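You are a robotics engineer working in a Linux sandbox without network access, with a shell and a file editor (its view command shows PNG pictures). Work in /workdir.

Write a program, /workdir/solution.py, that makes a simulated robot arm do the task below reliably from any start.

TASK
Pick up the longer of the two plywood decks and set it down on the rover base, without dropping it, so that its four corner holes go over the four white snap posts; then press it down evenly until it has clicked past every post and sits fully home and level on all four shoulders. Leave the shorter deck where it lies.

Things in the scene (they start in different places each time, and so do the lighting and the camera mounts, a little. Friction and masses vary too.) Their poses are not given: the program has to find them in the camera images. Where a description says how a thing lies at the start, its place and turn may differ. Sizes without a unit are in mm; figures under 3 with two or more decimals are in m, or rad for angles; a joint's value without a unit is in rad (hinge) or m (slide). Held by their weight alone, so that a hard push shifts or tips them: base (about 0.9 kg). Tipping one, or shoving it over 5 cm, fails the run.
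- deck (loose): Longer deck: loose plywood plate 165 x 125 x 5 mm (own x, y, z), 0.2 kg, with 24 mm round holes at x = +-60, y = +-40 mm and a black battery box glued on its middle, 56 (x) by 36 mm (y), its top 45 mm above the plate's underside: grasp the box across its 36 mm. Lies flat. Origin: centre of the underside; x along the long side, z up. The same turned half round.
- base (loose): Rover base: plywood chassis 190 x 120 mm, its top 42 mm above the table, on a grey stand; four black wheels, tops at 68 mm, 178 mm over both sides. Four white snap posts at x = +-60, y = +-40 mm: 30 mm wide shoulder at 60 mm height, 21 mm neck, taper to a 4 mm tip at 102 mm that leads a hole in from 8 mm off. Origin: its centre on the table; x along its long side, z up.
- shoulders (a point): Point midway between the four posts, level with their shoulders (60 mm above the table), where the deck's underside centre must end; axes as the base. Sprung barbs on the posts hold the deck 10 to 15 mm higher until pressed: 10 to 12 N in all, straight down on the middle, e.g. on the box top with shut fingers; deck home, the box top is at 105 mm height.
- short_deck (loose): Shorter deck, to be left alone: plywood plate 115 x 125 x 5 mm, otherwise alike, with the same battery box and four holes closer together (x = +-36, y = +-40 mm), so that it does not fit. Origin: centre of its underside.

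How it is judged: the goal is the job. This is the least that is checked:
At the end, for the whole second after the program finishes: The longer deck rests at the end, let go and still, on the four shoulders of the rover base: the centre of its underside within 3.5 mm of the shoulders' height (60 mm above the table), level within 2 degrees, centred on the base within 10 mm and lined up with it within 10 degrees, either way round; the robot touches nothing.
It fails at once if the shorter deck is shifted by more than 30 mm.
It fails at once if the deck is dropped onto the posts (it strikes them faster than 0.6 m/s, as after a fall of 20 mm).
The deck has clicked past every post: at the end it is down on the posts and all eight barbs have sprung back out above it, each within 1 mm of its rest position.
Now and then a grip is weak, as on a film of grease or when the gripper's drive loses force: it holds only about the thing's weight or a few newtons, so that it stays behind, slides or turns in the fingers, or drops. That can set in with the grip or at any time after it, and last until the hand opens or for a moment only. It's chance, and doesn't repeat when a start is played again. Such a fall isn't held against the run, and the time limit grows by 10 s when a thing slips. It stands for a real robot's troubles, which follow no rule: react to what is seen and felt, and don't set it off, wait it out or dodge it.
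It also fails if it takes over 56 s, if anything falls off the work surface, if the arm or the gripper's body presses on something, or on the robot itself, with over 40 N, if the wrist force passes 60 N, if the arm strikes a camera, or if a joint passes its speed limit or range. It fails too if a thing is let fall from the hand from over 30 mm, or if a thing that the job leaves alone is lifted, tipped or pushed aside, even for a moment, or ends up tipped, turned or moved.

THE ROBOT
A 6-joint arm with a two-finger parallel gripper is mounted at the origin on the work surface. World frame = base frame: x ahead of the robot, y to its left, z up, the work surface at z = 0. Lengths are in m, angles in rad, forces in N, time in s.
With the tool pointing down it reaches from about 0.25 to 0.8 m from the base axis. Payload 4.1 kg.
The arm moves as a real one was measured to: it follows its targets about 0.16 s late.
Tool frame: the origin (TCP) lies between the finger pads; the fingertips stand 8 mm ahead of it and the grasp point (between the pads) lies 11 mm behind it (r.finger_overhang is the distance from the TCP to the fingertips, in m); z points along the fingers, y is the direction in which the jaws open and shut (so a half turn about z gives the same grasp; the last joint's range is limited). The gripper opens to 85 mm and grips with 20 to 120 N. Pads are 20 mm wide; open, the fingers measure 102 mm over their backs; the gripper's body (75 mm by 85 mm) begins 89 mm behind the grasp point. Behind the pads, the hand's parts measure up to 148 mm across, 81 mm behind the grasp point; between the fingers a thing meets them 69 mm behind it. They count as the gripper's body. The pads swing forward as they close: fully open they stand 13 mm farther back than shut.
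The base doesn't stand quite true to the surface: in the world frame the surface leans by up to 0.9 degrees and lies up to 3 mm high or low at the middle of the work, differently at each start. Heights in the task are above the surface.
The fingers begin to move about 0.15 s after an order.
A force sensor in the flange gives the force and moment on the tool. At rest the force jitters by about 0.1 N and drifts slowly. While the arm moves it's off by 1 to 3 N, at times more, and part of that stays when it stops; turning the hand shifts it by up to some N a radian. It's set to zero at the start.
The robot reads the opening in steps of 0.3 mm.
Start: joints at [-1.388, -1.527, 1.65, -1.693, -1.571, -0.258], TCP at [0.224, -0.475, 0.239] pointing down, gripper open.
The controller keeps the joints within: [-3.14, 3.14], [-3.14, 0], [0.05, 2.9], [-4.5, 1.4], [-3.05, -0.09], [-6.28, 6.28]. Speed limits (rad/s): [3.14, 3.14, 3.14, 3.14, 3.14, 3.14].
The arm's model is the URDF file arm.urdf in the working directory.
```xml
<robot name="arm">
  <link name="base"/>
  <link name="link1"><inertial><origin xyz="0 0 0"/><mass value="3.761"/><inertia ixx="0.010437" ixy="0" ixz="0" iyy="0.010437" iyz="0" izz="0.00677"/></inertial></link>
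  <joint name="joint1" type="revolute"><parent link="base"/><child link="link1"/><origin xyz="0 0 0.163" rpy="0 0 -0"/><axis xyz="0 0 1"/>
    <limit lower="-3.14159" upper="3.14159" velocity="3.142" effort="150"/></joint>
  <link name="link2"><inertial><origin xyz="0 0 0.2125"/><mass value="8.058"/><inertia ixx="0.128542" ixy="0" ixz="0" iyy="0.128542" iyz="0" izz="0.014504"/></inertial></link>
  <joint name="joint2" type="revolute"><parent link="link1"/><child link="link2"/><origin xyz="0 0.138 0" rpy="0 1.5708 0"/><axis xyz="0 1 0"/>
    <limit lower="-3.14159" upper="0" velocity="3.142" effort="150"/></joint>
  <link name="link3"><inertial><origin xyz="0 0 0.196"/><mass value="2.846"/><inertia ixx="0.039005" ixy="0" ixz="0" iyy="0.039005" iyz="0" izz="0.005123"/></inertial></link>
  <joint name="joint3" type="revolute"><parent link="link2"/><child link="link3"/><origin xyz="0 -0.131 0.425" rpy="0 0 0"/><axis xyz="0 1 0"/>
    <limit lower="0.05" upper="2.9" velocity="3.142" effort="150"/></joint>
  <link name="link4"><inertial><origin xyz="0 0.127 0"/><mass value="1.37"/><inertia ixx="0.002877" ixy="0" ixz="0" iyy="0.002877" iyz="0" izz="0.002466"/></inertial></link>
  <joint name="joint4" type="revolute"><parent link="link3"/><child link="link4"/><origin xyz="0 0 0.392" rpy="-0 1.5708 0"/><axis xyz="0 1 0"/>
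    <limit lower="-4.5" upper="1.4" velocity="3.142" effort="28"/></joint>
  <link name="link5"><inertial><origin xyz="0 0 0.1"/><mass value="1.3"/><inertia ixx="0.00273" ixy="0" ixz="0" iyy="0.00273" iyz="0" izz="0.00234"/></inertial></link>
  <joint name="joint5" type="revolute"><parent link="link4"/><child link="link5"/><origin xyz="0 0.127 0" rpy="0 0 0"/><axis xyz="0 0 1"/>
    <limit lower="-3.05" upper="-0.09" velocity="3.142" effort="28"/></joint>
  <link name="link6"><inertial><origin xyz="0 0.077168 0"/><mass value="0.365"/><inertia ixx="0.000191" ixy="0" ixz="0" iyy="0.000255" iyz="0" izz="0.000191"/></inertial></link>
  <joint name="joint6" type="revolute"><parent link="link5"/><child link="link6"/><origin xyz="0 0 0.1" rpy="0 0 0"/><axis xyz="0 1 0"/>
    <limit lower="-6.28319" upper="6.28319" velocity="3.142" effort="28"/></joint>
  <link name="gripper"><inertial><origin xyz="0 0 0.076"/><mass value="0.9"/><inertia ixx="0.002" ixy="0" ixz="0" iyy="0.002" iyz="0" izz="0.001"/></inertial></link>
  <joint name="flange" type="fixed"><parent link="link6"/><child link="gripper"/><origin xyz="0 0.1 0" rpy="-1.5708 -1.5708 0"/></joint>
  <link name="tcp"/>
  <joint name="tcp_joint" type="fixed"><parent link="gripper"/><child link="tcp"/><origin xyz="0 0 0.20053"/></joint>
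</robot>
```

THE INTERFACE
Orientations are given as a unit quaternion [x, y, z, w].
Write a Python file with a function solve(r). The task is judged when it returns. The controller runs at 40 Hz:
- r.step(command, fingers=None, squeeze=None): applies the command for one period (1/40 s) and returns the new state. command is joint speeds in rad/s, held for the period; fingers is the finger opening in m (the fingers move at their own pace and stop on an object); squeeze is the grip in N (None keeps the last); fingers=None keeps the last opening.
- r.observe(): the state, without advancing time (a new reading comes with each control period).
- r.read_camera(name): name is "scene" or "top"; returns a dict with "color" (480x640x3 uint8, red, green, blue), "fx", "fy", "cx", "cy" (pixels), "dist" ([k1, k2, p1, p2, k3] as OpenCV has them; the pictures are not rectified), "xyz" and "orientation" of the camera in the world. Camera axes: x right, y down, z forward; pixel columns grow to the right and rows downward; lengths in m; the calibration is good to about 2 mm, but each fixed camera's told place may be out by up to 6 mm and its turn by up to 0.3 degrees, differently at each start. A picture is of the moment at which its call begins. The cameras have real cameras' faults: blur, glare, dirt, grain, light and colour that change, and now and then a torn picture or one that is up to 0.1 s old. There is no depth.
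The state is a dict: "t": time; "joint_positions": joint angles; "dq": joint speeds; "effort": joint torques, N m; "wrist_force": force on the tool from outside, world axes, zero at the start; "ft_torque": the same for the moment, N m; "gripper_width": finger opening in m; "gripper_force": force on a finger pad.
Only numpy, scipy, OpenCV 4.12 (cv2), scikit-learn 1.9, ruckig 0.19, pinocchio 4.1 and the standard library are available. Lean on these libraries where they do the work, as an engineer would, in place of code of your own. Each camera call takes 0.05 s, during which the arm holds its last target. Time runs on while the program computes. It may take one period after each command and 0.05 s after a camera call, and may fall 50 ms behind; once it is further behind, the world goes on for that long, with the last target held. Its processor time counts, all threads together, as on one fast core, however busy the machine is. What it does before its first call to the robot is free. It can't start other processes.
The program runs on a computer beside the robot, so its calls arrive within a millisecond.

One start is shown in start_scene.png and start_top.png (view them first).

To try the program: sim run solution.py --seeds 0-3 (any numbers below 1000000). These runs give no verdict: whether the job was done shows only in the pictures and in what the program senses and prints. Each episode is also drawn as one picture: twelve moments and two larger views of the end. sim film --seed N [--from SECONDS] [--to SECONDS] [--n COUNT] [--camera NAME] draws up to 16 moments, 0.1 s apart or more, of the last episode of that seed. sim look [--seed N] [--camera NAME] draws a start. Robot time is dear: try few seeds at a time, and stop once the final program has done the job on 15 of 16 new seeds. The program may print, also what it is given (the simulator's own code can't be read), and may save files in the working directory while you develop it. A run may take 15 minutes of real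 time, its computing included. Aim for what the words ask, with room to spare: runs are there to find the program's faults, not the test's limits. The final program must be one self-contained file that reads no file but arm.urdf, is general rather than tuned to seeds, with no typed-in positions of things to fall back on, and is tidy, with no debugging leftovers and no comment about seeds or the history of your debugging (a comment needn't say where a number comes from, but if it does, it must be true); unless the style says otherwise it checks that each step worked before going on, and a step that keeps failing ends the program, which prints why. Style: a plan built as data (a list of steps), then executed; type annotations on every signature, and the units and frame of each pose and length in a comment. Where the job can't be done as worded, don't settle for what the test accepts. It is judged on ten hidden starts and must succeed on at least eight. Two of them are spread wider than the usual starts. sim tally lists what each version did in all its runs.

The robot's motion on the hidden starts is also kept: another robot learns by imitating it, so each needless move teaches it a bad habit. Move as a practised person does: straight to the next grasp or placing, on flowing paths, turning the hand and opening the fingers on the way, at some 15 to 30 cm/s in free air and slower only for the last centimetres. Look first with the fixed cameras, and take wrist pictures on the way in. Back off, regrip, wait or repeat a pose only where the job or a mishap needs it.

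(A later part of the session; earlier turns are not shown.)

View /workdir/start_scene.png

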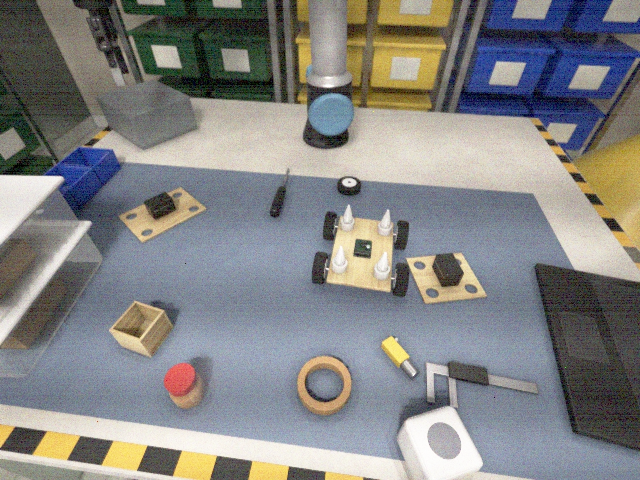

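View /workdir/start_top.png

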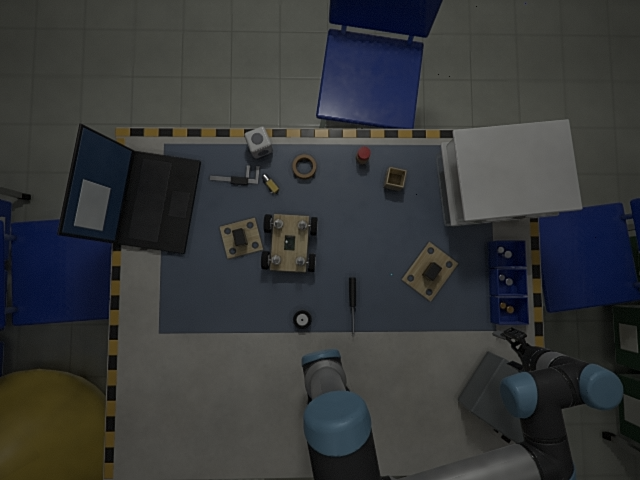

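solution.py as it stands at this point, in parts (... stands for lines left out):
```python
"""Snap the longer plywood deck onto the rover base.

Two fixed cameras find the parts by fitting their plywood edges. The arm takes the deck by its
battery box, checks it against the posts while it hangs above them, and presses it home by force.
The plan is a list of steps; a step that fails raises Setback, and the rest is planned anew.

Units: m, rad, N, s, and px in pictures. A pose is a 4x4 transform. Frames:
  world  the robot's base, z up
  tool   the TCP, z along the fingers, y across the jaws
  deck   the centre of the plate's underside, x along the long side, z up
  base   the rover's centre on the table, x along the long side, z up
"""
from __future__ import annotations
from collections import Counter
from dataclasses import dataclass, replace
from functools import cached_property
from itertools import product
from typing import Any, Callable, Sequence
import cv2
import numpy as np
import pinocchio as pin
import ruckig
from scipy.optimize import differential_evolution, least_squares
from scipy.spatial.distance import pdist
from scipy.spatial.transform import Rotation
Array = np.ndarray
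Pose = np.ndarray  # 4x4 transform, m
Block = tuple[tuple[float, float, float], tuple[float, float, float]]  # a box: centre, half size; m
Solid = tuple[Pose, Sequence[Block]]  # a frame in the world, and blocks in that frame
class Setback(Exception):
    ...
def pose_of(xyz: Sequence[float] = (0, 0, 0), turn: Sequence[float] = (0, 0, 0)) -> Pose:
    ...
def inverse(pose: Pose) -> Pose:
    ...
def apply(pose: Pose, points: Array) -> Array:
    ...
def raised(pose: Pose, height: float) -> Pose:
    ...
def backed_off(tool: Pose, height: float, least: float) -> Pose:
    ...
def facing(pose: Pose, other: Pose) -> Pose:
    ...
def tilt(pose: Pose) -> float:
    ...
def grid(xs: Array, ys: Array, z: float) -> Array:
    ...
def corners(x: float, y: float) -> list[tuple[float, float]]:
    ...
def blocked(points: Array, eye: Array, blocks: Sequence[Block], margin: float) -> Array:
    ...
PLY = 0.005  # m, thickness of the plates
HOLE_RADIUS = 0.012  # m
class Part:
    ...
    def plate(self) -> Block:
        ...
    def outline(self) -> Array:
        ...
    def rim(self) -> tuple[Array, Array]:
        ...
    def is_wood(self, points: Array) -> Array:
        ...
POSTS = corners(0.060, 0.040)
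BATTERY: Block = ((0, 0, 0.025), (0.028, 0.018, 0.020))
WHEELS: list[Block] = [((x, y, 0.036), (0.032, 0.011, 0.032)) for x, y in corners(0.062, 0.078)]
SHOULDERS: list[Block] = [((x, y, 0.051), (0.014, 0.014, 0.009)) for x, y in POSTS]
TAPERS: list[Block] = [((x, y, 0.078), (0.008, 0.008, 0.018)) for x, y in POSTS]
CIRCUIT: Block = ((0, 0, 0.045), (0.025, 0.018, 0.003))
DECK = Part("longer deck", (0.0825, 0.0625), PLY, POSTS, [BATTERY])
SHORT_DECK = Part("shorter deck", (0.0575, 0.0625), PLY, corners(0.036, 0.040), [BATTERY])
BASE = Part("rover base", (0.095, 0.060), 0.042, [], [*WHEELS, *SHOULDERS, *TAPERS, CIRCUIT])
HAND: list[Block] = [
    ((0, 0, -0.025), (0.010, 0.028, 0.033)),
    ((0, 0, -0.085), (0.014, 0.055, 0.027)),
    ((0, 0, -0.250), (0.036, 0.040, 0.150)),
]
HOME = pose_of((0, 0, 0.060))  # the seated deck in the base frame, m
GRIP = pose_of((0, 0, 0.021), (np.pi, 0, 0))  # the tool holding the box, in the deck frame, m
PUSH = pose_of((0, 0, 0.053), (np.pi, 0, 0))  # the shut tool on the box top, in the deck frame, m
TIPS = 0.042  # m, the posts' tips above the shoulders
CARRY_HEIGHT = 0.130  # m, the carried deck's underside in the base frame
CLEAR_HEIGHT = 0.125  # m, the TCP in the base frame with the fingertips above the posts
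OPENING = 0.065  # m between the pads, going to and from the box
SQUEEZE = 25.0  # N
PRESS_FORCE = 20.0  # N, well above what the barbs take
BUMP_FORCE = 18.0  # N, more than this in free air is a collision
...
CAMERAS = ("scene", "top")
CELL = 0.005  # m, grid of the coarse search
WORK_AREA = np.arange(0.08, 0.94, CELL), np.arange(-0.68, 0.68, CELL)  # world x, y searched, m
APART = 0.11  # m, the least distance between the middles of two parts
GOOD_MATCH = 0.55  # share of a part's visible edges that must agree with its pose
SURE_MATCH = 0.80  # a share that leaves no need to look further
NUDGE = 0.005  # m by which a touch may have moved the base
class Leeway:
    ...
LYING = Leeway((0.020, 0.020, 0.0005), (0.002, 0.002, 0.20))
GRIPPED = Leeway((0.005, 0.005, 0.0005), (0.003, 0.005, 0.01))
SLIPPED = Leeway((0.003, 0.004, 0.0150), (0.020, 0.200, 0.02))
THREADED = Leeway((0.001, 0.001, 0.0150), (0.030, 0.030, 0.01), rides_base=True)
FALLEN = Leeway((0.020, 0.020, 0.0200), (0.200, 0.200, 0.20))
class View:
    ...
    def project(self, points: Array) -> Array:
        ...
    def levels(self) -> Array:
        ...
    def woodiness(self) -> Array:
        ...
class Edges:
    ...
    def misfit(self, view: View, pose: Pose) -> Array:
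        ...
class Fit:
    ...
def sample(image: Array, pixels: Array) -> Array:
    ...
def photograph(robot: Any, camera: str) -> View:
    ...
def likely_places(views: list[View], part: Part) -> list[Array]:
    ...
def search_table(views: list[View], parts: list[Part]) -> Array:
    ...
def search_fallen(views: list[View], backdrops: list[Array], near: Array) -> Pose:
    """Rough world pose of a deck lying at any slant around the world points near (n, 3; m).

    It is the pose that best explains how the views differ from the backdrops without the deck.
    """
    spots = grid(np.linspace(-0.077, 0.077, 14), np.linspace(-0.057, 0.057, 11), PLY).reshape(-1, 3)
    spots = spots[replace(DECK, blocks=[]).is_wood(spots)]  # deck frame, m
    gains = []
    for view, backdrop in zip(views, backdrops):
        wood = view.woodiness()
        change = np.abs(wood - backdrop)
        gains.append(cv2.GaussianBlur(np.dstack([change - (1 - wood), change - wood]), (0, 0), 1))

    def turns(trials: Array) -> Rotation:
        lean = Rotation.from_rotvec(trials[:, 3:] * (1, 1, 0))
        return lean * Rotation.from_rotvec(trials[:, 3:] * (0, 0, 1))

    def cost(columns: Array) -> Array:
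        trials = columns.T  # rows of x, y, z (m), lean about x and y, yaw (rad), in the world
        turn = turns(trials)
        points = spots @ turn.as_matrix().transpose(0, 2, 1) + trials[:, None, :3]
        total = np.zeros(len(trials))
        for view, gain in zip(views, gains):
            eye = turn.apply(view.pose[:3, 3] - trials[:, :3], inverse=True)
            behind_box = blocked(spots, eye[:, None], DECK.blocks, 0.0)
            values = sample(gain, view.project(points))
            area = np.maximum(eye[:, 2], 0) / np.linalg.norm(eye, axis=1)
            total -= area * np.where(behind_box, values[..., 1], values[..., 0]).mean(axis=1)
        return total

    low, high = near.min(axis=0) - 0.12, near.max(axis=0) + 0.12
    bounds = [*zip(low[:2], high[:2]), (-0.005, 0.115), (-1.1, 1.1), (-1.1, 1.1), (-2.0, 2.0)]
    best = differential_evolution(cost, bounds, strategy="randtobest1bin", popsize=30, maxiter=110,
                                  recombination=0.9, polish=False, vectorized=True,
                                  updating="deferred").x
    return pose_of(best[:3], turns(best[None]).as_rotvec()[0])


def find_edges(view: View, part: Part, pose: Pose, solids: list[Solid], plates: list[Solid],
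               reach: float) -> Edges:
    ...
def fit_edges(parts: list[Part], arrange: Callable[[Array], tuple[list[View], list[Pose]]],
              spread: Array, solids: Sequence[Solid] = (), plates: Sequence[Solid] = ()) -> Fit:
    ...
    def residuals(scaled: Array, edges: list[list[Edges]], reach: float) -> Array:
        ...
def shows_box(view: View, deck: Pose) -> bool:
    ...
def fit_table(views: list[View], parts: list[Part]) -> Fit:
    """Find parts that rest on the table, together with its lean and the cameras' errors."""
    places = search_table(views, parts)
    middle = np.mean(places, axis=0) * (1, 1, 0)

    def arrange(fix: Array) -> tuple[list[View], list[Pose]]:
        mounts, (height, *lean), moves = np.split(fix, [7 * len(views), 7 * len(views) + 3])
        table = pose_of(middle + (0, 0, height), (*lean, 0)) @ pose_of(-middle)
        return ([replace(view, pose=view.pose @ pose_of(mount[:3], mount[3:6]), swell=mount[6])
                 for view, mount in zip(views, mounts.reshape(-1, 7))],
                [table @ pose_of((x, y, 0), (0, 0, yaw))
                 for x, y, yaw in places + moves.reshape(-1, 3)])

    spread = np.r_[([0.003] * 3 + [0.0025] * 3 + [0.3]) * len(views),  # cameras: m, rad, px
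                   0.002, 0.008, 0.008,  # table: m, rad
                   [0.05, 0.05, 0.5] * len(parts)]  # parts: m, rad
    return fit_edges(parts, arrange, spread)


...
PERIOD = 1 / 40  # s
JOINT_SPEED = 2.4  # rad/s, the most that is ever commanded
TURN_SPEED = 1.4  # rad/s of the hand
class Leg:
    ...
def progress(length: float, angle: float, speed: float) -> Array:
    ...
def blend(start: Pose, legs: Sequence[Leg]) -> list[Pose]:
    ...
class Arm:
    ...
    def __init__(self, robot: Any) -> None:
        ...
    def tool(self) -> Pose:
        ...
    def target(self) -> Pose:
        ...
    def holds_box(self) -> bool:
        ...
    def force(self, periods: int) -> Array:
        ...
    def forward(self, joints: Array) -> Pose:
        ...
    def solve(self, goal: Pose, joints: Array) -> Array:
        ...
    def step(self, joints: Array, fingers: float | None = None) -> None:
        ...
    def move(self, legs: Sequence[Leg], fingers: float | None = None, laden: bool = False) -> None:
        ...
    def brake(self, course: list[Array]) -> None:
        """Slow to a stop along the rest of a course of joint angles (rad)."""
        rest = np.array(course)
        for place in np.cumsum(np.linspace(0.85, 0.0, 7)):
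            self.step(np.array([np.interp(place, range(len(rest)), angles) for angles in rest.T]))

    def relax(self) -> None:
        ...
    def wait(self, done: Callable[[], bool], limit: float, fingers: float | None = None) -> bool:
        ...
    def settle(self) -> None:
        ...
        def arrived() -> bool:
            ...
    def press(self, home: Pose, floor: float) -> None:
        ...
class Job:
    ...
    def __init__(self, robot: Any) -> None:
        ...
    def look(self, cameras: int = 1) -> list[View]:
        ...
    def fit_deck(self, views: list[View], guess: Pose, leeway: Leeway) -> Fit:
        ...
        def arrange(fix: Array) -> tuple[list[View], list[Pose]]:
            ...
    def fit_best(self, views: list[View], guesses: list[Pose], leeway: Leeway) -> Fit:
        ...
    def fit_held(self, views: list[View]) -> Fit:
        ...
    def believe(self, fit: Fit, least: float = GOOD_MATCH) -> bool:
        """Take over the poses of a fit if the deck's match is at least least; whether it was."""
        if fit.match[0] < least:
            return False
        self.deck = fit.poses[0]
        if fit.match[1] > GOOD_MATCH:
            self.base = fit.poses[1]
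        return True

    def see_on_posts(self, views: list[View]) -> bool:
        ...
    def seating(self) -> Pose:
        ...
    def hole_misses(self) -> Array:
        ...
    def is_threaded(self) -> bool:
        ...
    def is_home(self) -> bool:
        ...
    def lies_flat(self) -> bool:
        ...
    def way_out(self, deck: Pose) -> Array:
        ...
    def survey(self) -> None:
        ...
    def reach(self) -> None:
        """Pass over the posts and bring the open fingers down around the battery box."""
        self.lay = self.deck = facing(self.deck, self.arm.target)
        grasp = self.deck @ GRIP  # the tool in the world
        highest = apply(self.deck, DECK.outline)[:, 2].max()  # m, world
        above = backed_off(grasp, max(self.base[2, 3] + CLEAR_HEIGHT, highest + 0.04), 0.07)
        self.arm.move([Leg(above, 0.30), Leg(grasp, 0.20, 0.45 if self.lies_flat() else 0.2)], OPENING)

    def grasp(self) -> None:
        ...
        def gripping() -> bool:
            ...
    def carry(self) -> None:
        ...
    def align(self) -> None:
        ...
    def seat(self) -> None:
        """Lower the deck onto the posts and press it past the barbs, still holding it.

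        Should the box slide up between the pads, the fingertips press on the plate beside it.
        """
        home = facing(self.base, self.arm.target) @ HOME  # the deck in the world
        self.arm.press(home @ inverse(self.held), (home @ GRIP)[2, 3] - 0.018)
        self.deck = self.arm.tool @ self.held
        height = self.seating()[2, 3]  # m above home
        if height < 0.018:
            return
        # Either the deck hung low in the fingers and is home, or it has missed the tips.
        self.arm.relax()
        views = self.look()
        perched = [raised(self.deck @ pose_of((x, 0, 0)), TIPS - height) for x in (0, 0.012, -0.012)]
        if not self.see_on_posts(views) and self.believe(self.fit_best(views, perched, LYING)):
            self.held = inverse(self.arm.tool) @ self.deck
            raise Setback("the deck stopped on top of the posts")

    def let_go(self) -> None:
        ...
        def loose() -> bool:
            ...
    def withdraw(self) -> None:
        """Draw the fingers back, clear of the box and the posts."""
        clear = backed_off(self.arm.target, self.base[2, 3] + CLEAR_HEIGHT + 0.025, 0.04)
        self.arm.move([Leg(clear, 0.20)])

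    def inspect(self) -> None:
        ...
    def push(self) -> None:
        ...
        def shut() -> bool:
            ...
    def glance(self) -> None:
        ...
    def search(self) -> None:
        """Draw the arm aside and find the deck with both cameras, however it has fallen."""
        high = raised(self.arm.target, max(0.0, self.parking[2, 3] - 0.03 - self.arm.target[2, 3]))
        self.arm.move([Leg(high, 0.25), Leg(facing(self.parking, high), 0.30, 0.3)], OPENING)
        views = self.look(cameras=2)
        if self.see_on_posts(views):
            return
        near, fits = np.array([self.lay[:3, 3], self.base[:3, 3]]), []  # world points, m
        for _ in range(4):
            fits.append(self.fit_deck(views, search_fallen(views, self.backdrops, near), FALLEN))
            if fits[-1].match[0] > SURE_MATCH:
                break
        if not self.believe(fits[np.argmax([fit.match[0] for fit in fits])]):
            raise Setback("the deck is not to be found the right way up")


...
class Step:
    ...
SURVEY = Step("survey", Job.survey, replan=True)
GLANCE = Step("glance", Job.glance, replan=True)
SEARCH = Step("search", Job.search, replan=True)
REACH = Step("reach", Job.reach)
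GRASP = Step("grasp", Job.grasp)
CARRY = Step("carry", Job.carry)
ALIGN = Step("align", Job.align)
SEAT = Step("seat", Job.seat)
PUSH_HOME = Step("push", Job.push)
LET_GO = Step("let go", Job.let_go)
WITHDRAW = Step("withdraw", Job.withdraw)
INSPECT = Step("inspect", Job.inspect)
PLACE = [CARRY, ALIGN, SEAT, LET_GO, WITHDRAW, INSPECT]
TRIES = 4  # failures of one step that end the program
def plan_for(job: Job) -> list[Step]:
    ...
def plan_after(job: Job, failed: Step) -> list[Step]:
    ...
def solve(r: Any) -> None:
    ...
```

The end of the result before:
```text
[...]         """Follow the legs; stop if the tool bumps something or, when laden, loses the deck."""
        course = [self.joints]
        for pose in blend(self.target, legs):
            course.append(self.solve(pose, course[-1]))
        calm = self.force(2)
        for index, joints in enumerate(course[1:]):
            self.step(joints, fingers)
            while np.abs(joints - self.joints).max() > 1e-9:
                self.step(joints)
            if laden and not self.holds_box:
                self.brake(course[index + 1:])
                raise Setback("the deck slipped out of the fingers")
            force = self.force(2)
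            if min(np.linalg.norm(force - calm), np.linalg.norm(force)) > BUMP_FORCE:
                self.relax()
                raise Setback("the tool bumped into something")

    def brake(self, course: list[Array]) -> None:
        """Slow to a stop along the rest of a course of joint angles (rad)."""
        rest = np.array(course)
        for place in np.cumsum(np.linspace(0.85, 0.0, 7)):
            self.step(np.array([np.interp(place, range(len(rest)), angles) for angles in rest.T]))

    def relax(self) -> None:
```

```bash
cd /workdir; python - <<'E'
s=open('solution.py').read()
def rep(a,b):
    global s
    assert s.count(a)==1,a
    s=s.replace(a,b)
rep('''for angles in rest.T]))
''','''for angles in rest.T]))
        self.settle()
''')
rep('''        self.arm.move([Leg(above, 0.30), Leg(grasp, 0.20, 0.45 if self.lies_flat() else 0.2)], OPENING)
''','''        lead = 0.45 if self.lies_flat() else 0.2  # s
        self.arm.move([Leg(above, 0.29), Leg(grasp, 0.20, lead)], OPENING)
''')
rep('''        perched = [raised(self.deck @ pose_of((x, 0, 0)), TIPS - height) for x in (0, 0.012, -0.012)]
''','''        perched = [raised(self.deck, TIPS - height) @ pose_of((along, 0, 0))
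                   for along in (0, 0.012, -0.012)]  # in the world, m
''')
rep("Leg(facing(self.parking, high), 0.30, 0.3)","Leg(facing(self.parking, high), 0.29, 0.3)")
rep('''Units: m, rad, N, s, and px in pictures. A pose is a 4x4 transform. Frames:''','''Units, unless a comment says otherwise: m, rad, N, s, m/s, and px in pictures.
A pose is a 4x4 transform. Frames:''')
rep('''"""Take over the poses of a fit if the deck's match is at least least; whether it was."""''','''"""Take over a fit's poses if the deck's match reaches the share least; whether it did."""''')
rep('''        low, high = near''' if 0 else '''    low, high = near.min(axis=0) - 0.12, near.max(axis=0) + 0.12
''','''    low, high = near.min(axis=0) - 0.12, near.max(axis=0) + 0.12  # world, m
''')
rep('''    places = search_table(views, parts)
''','''    places = search_table(views, parts)  # x, y (m), yaw (rad) in the world
''')
rep('''        high = raised(self.arm.target, max(0.0, self.parking[2, 3] - 0.03 - self.arm.target[2, 3]))
''','''        tool = self.arm.target  # in the world, as is high
        high = raised(tool, max(0.0, self.parking[2, 3] - 0.03 - tool[2, 3]))
''')
rep('''        above = backed_off(grasp, max(self.base[2, 3] + CLEAR_HEIGHT, highest + 0.04), 0.07)
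''','''        above = backed_off(grasp, max(self.base[2, 3] + CLEAR_HEIGHT, highest + 0.04), 0.07)
''')
rep("grasp = self.deck @ GRIP  # the tool in the world","grasp = self.deck @ GRIP  # the tool in the world, as is above")
rep('''        clear = backed_off(self.arm.target, self.base[2, 3] + CLEAR_HEIGHT + 0.025, 0.04)
        self.arm.move([Leg(clear, 0.20)])''','''        height = self.base[2, 3] + CLEAR_HEIGHT + 0.025  # m, world
        self.arm.move([Leg(backed_off(self.arm.target, height, 0.04), 0.20)])''')
open('solution.py','w').write(s)
import ast
for n in ast.walk(ast.parse(s)):
    if isinstance(n,ast.Lambda): print('lambda',n.lineno)
    if isinstance(n,ast.FunctionDef) and (n.returns is None or any(a.annotation is None and a.arg!='self' for a in n.args.args)): print('unannotated',n.name)
E
awk 'length>100{print FNR": "$0}' solution.py; sed -n '560,$p' solution.py
```

```text
862:         self.arm.move([Leg(raised(home, max(self.seating()[2, 3], 0.0) + 0.020), 0.20)], fingers=0.0)
        self.settle()

    def relax(self) -> None:
        """Take the load off by making the arm's present place its target."""
        here = np.array(self.state["joint_positions"])
        for joints in np.linspace(self.joints, here, 4)[1:]:
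            self.step(joints)

    def wait(self, done: Callable[[], bool], limit: float, fingers: float | None = None) -> bool:
        """Hold the target until done, for at most limit (s); whether it came about."""
        for _ in range(round(limit / PERIOD)):
            self.step(self.joints, fingers)
            if done():
                return True
        return False

    def settle(self) -> None:
        """Let the lagging arm catch up with its target."""
        def arrived() -> bool:
            return bool(np.linalg.norm((self.tool - self.target)[:3, 3]) < 0.0006)

        self.wait(arrived, 0.35)

    def press(self, home: Pose, floor: float) -> None:
        """Line up over the tool's home pose in the world and go down until the force is firm.

        The tool slows as it nears home, and sooner if it feels the barbs or a change in the grip.
        It gives way to side forces from the posts, and never goes below the world height floor (m).
        """
        calm, start = self.force(5), self.target
        width, grip = self.state["gripper_width"], self.state["gripper_force"]  # m, N
        height, speed = float((start - home)[2, 3]), 0.0  # m above home, m/s downward
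        aside = start[:3, 3] - raised(home, height)[:3, 3]  # m, world axes
        turn = pin.log3((inverse(home) @ start)[:3, :3])  # rad, tool axes
        shares = iter(progress(np.linalg.norm(aside), np.linalg.norm(turn), 0.05))
        give = np.zeros(3)  # m, world axes
        wary, firm = False, 0
        while firm < 6:
            if home[2, 3] + height < floor:
                raise Setback("nothing was felt where the deck should have come home")
            if self.state["gripper_width"] < width - 0.006:
                self.relax()
                raise Setback("the deck slipped out of the fingers")
            force = self.force(2) - calm  # N
            wary |= (force[2] > 5 or abs(self.state["gripper_width"] - width) > 0.0007
                     or self.state["gripper_force"] < 0.5 * grip - 1)
            wanted = np.interp(height, (0.003, 0.010, 0.022, 0.045, 0.065),  # m
                               (0.008, 0.018, 0.035, 0.050, 0.100))  # m/s
            if force[2] > PRESS_FORCE:
                firm, wanted = firm + 1, 0.0
            speed = min(wanted, 0.012 if wary else np.inf, speed + 0.6 * PERIOD)
            height -= speed * PERIOD

            # The force grows with the target's lead on the arm, so a steep rise cuts the lead.
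            coming = force[2] + 3 * (self.forces[-1] - self.forces[-2])[2]  # N
            if coming > 10:
                lead = np.interp(coming, (20, 30, 50), (0.004, 0.0025, 0.0))  # m
                height = max(height, (self.tool - home)[2, 3] - lead)
            give[:2] += 0.0005 * PERIOD * (force[:2] - np.clip(force[:2], -1.5, 1.5))
            left = 1 - next(shares, 1.0)
            goal = pose_of(left * aside + give + (0, 0, height)) @ home @ pose_of(turn=left * turn)
            self.step(self.solve(goal, self.joints))


# ------------------------------------------------------------------------------------- the job


class Job:
    """What is known about the work, and the actions that the plan's steps are made of."""

    views: list[View]  # the cameras, with their errors taken out
    backdrops: list[Array]  # each camera's woodiness at the start, without the deck
    base: Pose  # in the world, m
    short_deck: Pose  # in the world, m
    deck: Pose  # in the world, as last seen or felt, m
    lay: Pose  # the deck in the world when the hand last went for it, m
    held: Pose  # the deck in the tool frame while it is carried, m

    def __init__(self, robot: Any) -> None:
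        self.robot = robot
        self.arm = Arm(robot)
        self.parking = self.arm.target  # the tool in the world, out of the cameras' way, m
        self.base_doubt = 0.0002  # m by which the base may have moved since the survey
        self.laden = False  # whether the fingers were last closed on the deck

    # Seeing and judging

    def look(self, cameras: int = 1) -> list[View]:
        """New pictures from the scene camera, or from both, once the arm is still."""
        self.arm.settle()
        return [replace(view, wood=photograph(self.robot, name).wood)
                for view, name in zip(self.views[:cameras], CAMERAS)]

    def fit_deck(self, views: list[View], guess: Pose, leeway: Leeway) -> Fit:
        """Fit the deck, from a guess at its world pose, and the base; the deck is listed first."""
        on_base = inverse(self.base) @ guess

        def arrange(fix: Array) -> tuple[list[View], list[Pose]]:
            base = self.base @ pose_of((*fix[6:8], 0), (0, 0, fix[8]))
            deck = base @ on_base if leeway.rides_base else guess
            return views, [deck @ pose_of(fix[:3], fix[3:6]), base]

        spread = np.r_[leeway.shift, leeway.turn, self.base_doubt * np.array([1, 1, 8])]
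        fit = fit_edges([DECK, BASE], arrange, spread, [(self.arm.tool, HAND)],
                        [(self.short_deck, [SHORT_DECK.plate])])
        if tilt(fit.poses[0]) < 0.3 and not shows_box(views[0], fit.poses[0]):
            fit.match[0] = 0.0
        return fit

    def fit_best(self, views: list[View], guesses: list[Pose], leeway: Leeway) -> Fit:
        """The best fit from several guesses at the deck's world pose, likeliest first."""
        best = self.fit_deck(views, guesses[0], leeway)
        for guess in guesses[1:]:
            if best.match[0] > SURE_MATCH:
                break
            fit = self.fit_deck(views, guess, leeway)
            best = fit if fit.match[0] > best.match[0] else best
        return best

    def fit_held(self, views: list[View]) -> Fit:
        """Fit the deck in the hand.

        To one camera, a deck that has slid down looks like one that has come nearer. A few mm of
        that are put down to the camera's error, and the more there is, the more to sliding.
        """
        expected = self.arm.tool @ self.held  # in the world
        fit = self.fit_deck(views, expected, GRIPPED)
        if fit.match[0] > 0.7:
            towards = (views[0].pose - expected)[:2, 3]
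            come = (fit.poses[0] - expected)[:2, 3] @ towards / np.linalg.norm(towards)  # m
            if come < 0.0045:
                return fit
            sliding = replace(SLIPPED, shift=(0.003, 0.004, 0.4 * (come - 0.003)))
            return self.fit_deck(views, expected, sliding)
        pads = pose_of((0, 0, 0.032))  # what it would swing about, in the deck frame, m
        guesses = [expected @ pads @ pose_of((0, 0, -slide), (0, swing, 0)) @ inverse(pads)
                   for swing in (0, 0.2, -0.2, 0.4, -0.4) for slide in (0, 0.012, 0.024)]  # rad, m
        slipped = self.fit_best(views, guesses, SLIPPED)
        sunk = (expected - slipped.poses[0])[2, 3] > 0.002
        return slipped if sunk or fit.match[0] < GOOD_MATCH else fit

    def believe(self, fit: Fit, least: float = GOOD_MATCH) -> bool:
        """Take over a fit's poses if the deck's match reaches the share least; whether it did."""
        if fit.match[0] < least:
            return False
        self.deck = fit.poses[0]
        if fit.match[1] > GOOD_MATCH:
            self.base = fit.poses[1]
        return True

    def see_on_posts(self, views: list[View]) -> bool:
        """Seek the deck on the posts; whether it is there."""
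        self.base_doubt = NUDGE
        guesses = [raised(self.base @ HOME, height) for height in (0.0, 0.014)]  # m
        fit = self.fit_best(views, guesses, THREADED)
        return fit.match[1] > GOOD_MATCH and self.believe(fit) and self.is_threaded()

    def seating(self) -> Pose:
        """The deck in the frame of its home on the base, m."""
        return facing(inverse(self.base @ HOME) @ self.deck, np.eye(4))

    def hole_misses(self) -> Array:
        """Each hole's offset (4, 3; m, base axes) from its place on the shoulder."""
        holes = np.c_[POSTS, np.zeros(4)]
        return apply(self.seating(), holes) - holes

    def is_threaded(self) -> bool:
        """Whether all four holes are on their posts."""
        x, y, z = self.hole_misses().T
        return bool(np.hypot(x, y).max() < 0.010 and z.max() < 0.025)

    def is_home(self) -> bool:
        """Whether the deck is down past the barbs, which would hold a hole 10 mm up or more."""
        heights = self.hole_misses()[:, 2]
        return self.is_threaded() and heights.mean() < 0.006 and np.ptp(heights) < 0.007

    def lies_flat(self) -> bool:
        """Whether the deck was last seen flat on the table."""
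        return bool(apply(inverse(self.base) @ self.deck, DECK.outline)[:, 2].max() < 0.010)

    def way_out(self, deck: Pose) -> Array:
        """Shortest level shift (m, world axes) that lets a deck at a world pose clear the base."""
        rim = apply(inverse(self.base) @ deck, np.r_[DECK.rim[0], DECK.outline])  # base frame, m
        overhead = np.array([0, 0, 10.0])  # base frame, m
        if rim[:, 2].max() < 0.030:
            for length, angle in product(np.arange(0, 0.08, 0.004), np.arange(16) * np.pi / 8):
                shift = length * np.array([np.cos(angle), np.sin(angle), 0])
                if not blocked(rim + shift, overhead, [*WHEELS, BASE.plate], 0.008).any():
                    return self.base[:3, :3] @ shift
        return np.zeros(3)

    # Steps

    def survey(self) -> None:
        """Find the base and both decks."""
        parts = [BASE, DECK, SHORT_DECK]
        fit = fit_table([photograph(self.robot, name) for name in CAMERAS], parts)
        for part, match in zip(parts[:2], fit.match):
            if match < GOOD_MATCH:
                raise Setback(f"the {part.name} is not to be seen")
        self.views, (self.base, self.deck, self.short_deck) = fit.views, fit.poses
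        self.backdrops = []
        for view in self.views:
            outline = view.project(apply(self.deck, 1.1 * DECK.outline)).round().astype(np.int32)
            self.backdrops.append(cv2.fillConvexPoly(view.woodiness(), outline, 0.0))

    def reach(self) -> None:
        """Pass over the posts and bring the open fingers down around the battery box."""
        self.lay = self.deck = facing(self.deck, self.arm.target)
        grasp = self.deck @ GRIP  # the tool in the world, as is above
        highest = apply(self.deck, DECK.outline)[:, 2].max()  # m, world
        above = backed_off(grasp, max(self.base[2, 3] + CLEAR_HEIGHT, highest + 0.04), 0.07)
        lead = 0.45 if self.lies_flat() else 0.2  # s
        self.arm.move([Leg(above, 0.29), Leg(grasp, 0.20, lead)], OPENING)

    def grasp(self) -> None:
        """Close on the box and check the width and the force of the grip."""
        def gripping() -> bool:
            return self.arm.holds_box and self.arm.state["gripper_force"] > 0.6 * SQUEEZE

        if not self.arm.wait(gripping, 0.8, fingers=0.0):
            state = self.arm.state
            raise Setback(f"no firm grip on the box ({state['gripper_width'] * 1000:.0f} mm, "
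                          f"{state['gripper_force']:.0f} N)")
        self.held, self.laden = inverse(GRIP), True

    def carry(self) -> None:
        """Lift the deck, out from under a wheel if need be, and swing it over the posts."""
        tool = self.arm.target
        deck = tool @ self.held  # in the world
        lowest = apply(inverse(self.base) @ deck, DECK.outline)[:, 2].min()  # m, base frame
        shift = self.way_out(deck)
        clear = pose_of(shift) @ tool  # the tool in the world, as is hover
        hover = facing(self.base, deck) @ pose_of((0, 0, CARRY_HEIGHT)) @ inverse(self.held)
        legs = [Leg(raised(clear, 0.002), 0.10)] if shift.any() else []
        legs += [Leg(raised(clear, max(CARRY_HEIGHT - lowest, 0.0)), 0.25, 0.25),
                 Leg(hover, 0.28, 0.40 if self.lies_flat() else 0.15)]
        self.arm.move(legs, laden=True)

    def align(self) -> None:
        """See how the deck hangs in the hand; bring it back over the posts if it is far off."""
        for _ in range(3):
            views = self.look()
            if not self.arm.holds_box:
                raise Setback("the deck slipped out of the fingers")
            if not self.believe(self.fit_held(views)):
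                print("The deck is felt but not seen in the hand; going on by feel.")
                return
            self.held = inverse(self.arm.tool) @ self.deck
            seating = self.seating()
            if np.hypot(*seating[:2, 3]) < 0.010 and tilt(seating) < 0.04:
                return
            self.carry()
        raise Setback("the deck keeps shifting in the fingers")

    def seat(self) -> None:
        """Lower the deck onto the posts and press it past the barbs, still holding it.

        Should the box slide up between the pads, the fingertips press on the plate beside it.
        """
        home = facing(self.base, self.arm.target) @ HOME  # the deck in the world
        self.arm.press(home @ inverse(self.held), (home @ GRIP)[2, 3] - 0.018)
        self.deck = self.arm.tool @ self.held
        height = self.seating()[2, 3]  # m above home
        if height < 0.018:
            return
        # Either the deck hung low in the fingers and is home, or it has missed the tips.
        self.arm.relax()
        views = self.look()
        perched = [raised(self.deck, TIPS - height) @ pose_of((along, 0, 0))
                   for along in (0, 0.012, -0.012)]  # in the world, m
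        if not self.see_on_posts(views) and self.believe(self.fit_best(views, perched, LYING)):
            self.held = inverse(self.arm.tool) @ self.deck
            raise Setback("the deck stopped on top of the posts")

    def let_go(self) -> None:
        """Take the load off and open the fingers."""
        def loose() -> bool:
            return self.arm.state["gripper_width"] > 0.040

        self.laden = False
        self.arm.step(self.arm.joints, OPENING)
        self.arm.relax()
        if not self.arm.wait(loose, 1.0):
            raise Setback("the fingers do not open")

    def withdraw(self) -> None:
        """Draw the fingers back, clear of the box and the posts."""
        height = self.base[2, 3] + CLEAR_HEIGHT + 0.025  # m, world
        self.arm.move([Leg(backed_off(self.arm.target, height, 0.04), 0.20)])

    def inspect(self) -> None:
        """Check that the deck sits home."""
        if not (self.see_on_posts(self.look()) and self.is_home()):
            raise Setback("the deck is not seen home on the shoulders")

    def push(self) -> None:
        """Press a deck that is on the posts home with shut fingers on its box."""
        def shut() -> bool:
            return self.arm.state["gripper_width"] < 0.002

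        home = facing(self.base, self.arm.target) @ HOME @ PUSH  # the tool in the world
        self.arm.move([Leg(raised(home, max(self.seating()[2, 3], 0.0) + 0.020), 0.20)], fingers=0.0)
        if not self.arm.wait(shut, 1.0):
            raise Setback("the fingers do not shut")
        self.arm.settle()
        self.arm.press(home, home[2, 3] - 0.012)

    def glance(self) -> None:
        """Look for a lost deck from where the hand is: on the posts, or where it lay."""
        views = self.look()
        if not (self.see_on_posts(views)
                or self.believe(self.fit_deck(views, self.lay, LYING), SURE_MATCH)):
            raise Setback("the deck is neither on the posts nor where it lay")

    def search(self) -> None:
        """Draw the arm aside and find the deck with both cameras, however it has fallen."""
        tool = self.arm.target  # in the world, as is high
        high = raised(tool, max(0.0, self.parking[2, 3] - 0.03 - tool[2, 3]))
        self.arm.move([Leg(high, 0.25), Leg(facing(self.parking, high), 0.29, 0.3)], OPENING)
        views = self.look(cameras=2)
        if self.see_on_posts(views):
            return
        near, fits = np.array([self.lay[:3, 3], self.base[:3, 3]]), []  # world points, m
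        for _ in range(4):
            fits.append(self.fit_deck(views, search_fallen(views, self.backdrops, near), FALLEN))
            if fits[-1].match[0] > SURE_MATCH:
                break
        if not self.believe(fits[np.argmax([fit.match[0] for fit in fits])]):
            raise Setback("the deck is not to be found the right way up")


# ------------------------------------------------------------------------------------ the plan


@dataclass(frozen=True)
class Step:
    name: str
    act: Callable[[Job], None]  # raises Setback unless it worked
    replan: bool = False  # whether what follows depends on what the step finds


SURVEY = Step("survey", Job.survey, replan=True)
GLANCE = Step("glance", Job.glance, replan=True)
SEARCH = Step("search", Job.search, replan=True)
REACH = Step("reach", Job.reach)
GRASP = Step("grasp", Job.grasp)
CARRY = Step("carry", Job.carry)
ALIGN = Step("align", Job.align)
SEAT = Step("seat", Job.seat)
PUSH_HOME = Step("push", Job.push)
LET_GO = Step("let go", Job.let_go)
WITHDRAW = Step("withdraw", Job.withdraw)
INSPECT = Step("inspect", Job.inspect)

PLACE = [CARRY, ALIGN, SEAT, LET_GO, WITHDRAW, INSPECT]
TRIES = 4  # failures of one step that end the program


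def plan_for(job: Job) -> list[Step]:
    """The steps that take the deck home from where it has been seen."""
    if job.is_home():
        return []
    if job.is_threaded():
        return [PUSH_HOME, WITHDRAW, INSPECT]
    return [REACH, GRASP, *PLACE]


def plan_after(job: Job, failed: Step) -> list[Step]:
    """The steps that follow a setback."""
    if failed is SURVEY:
        return [SURVEY]
    if failed in (INSPECT, GLANCE, SEARCH):
        return [SEARCH]
    if failed is GRASP and job.arm.holds_box:
        return [LET_GO, GRASP, *PLACE]
    if job.laden and job.arm.holds_box:
        return [*PLACE]
    return [LET_GO, WITHDRAW, GLANCE]


def solve(r: Any) -> None:
    cv2.setNumThreads(1)
    job, plan, failures = Job(r), [SURVEY], Counter()
    while plan:
        step = plan.pop(0)
        try:
            step.act(job)
            if step.replan:
                plan = plan_for(job)
        except Setback as setback:
            print(f"{job.arm.state['t']:.1f} s, {step.name}: {setback}")
            failures[step] += 1
            if failures[step] == TRIES:
                print(f"Giving up: '{step.name}' has failed {TRIES} times.")
                return
            plan = plan_after(job, step)
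    print("The deck is home on all four shoulders.")
```

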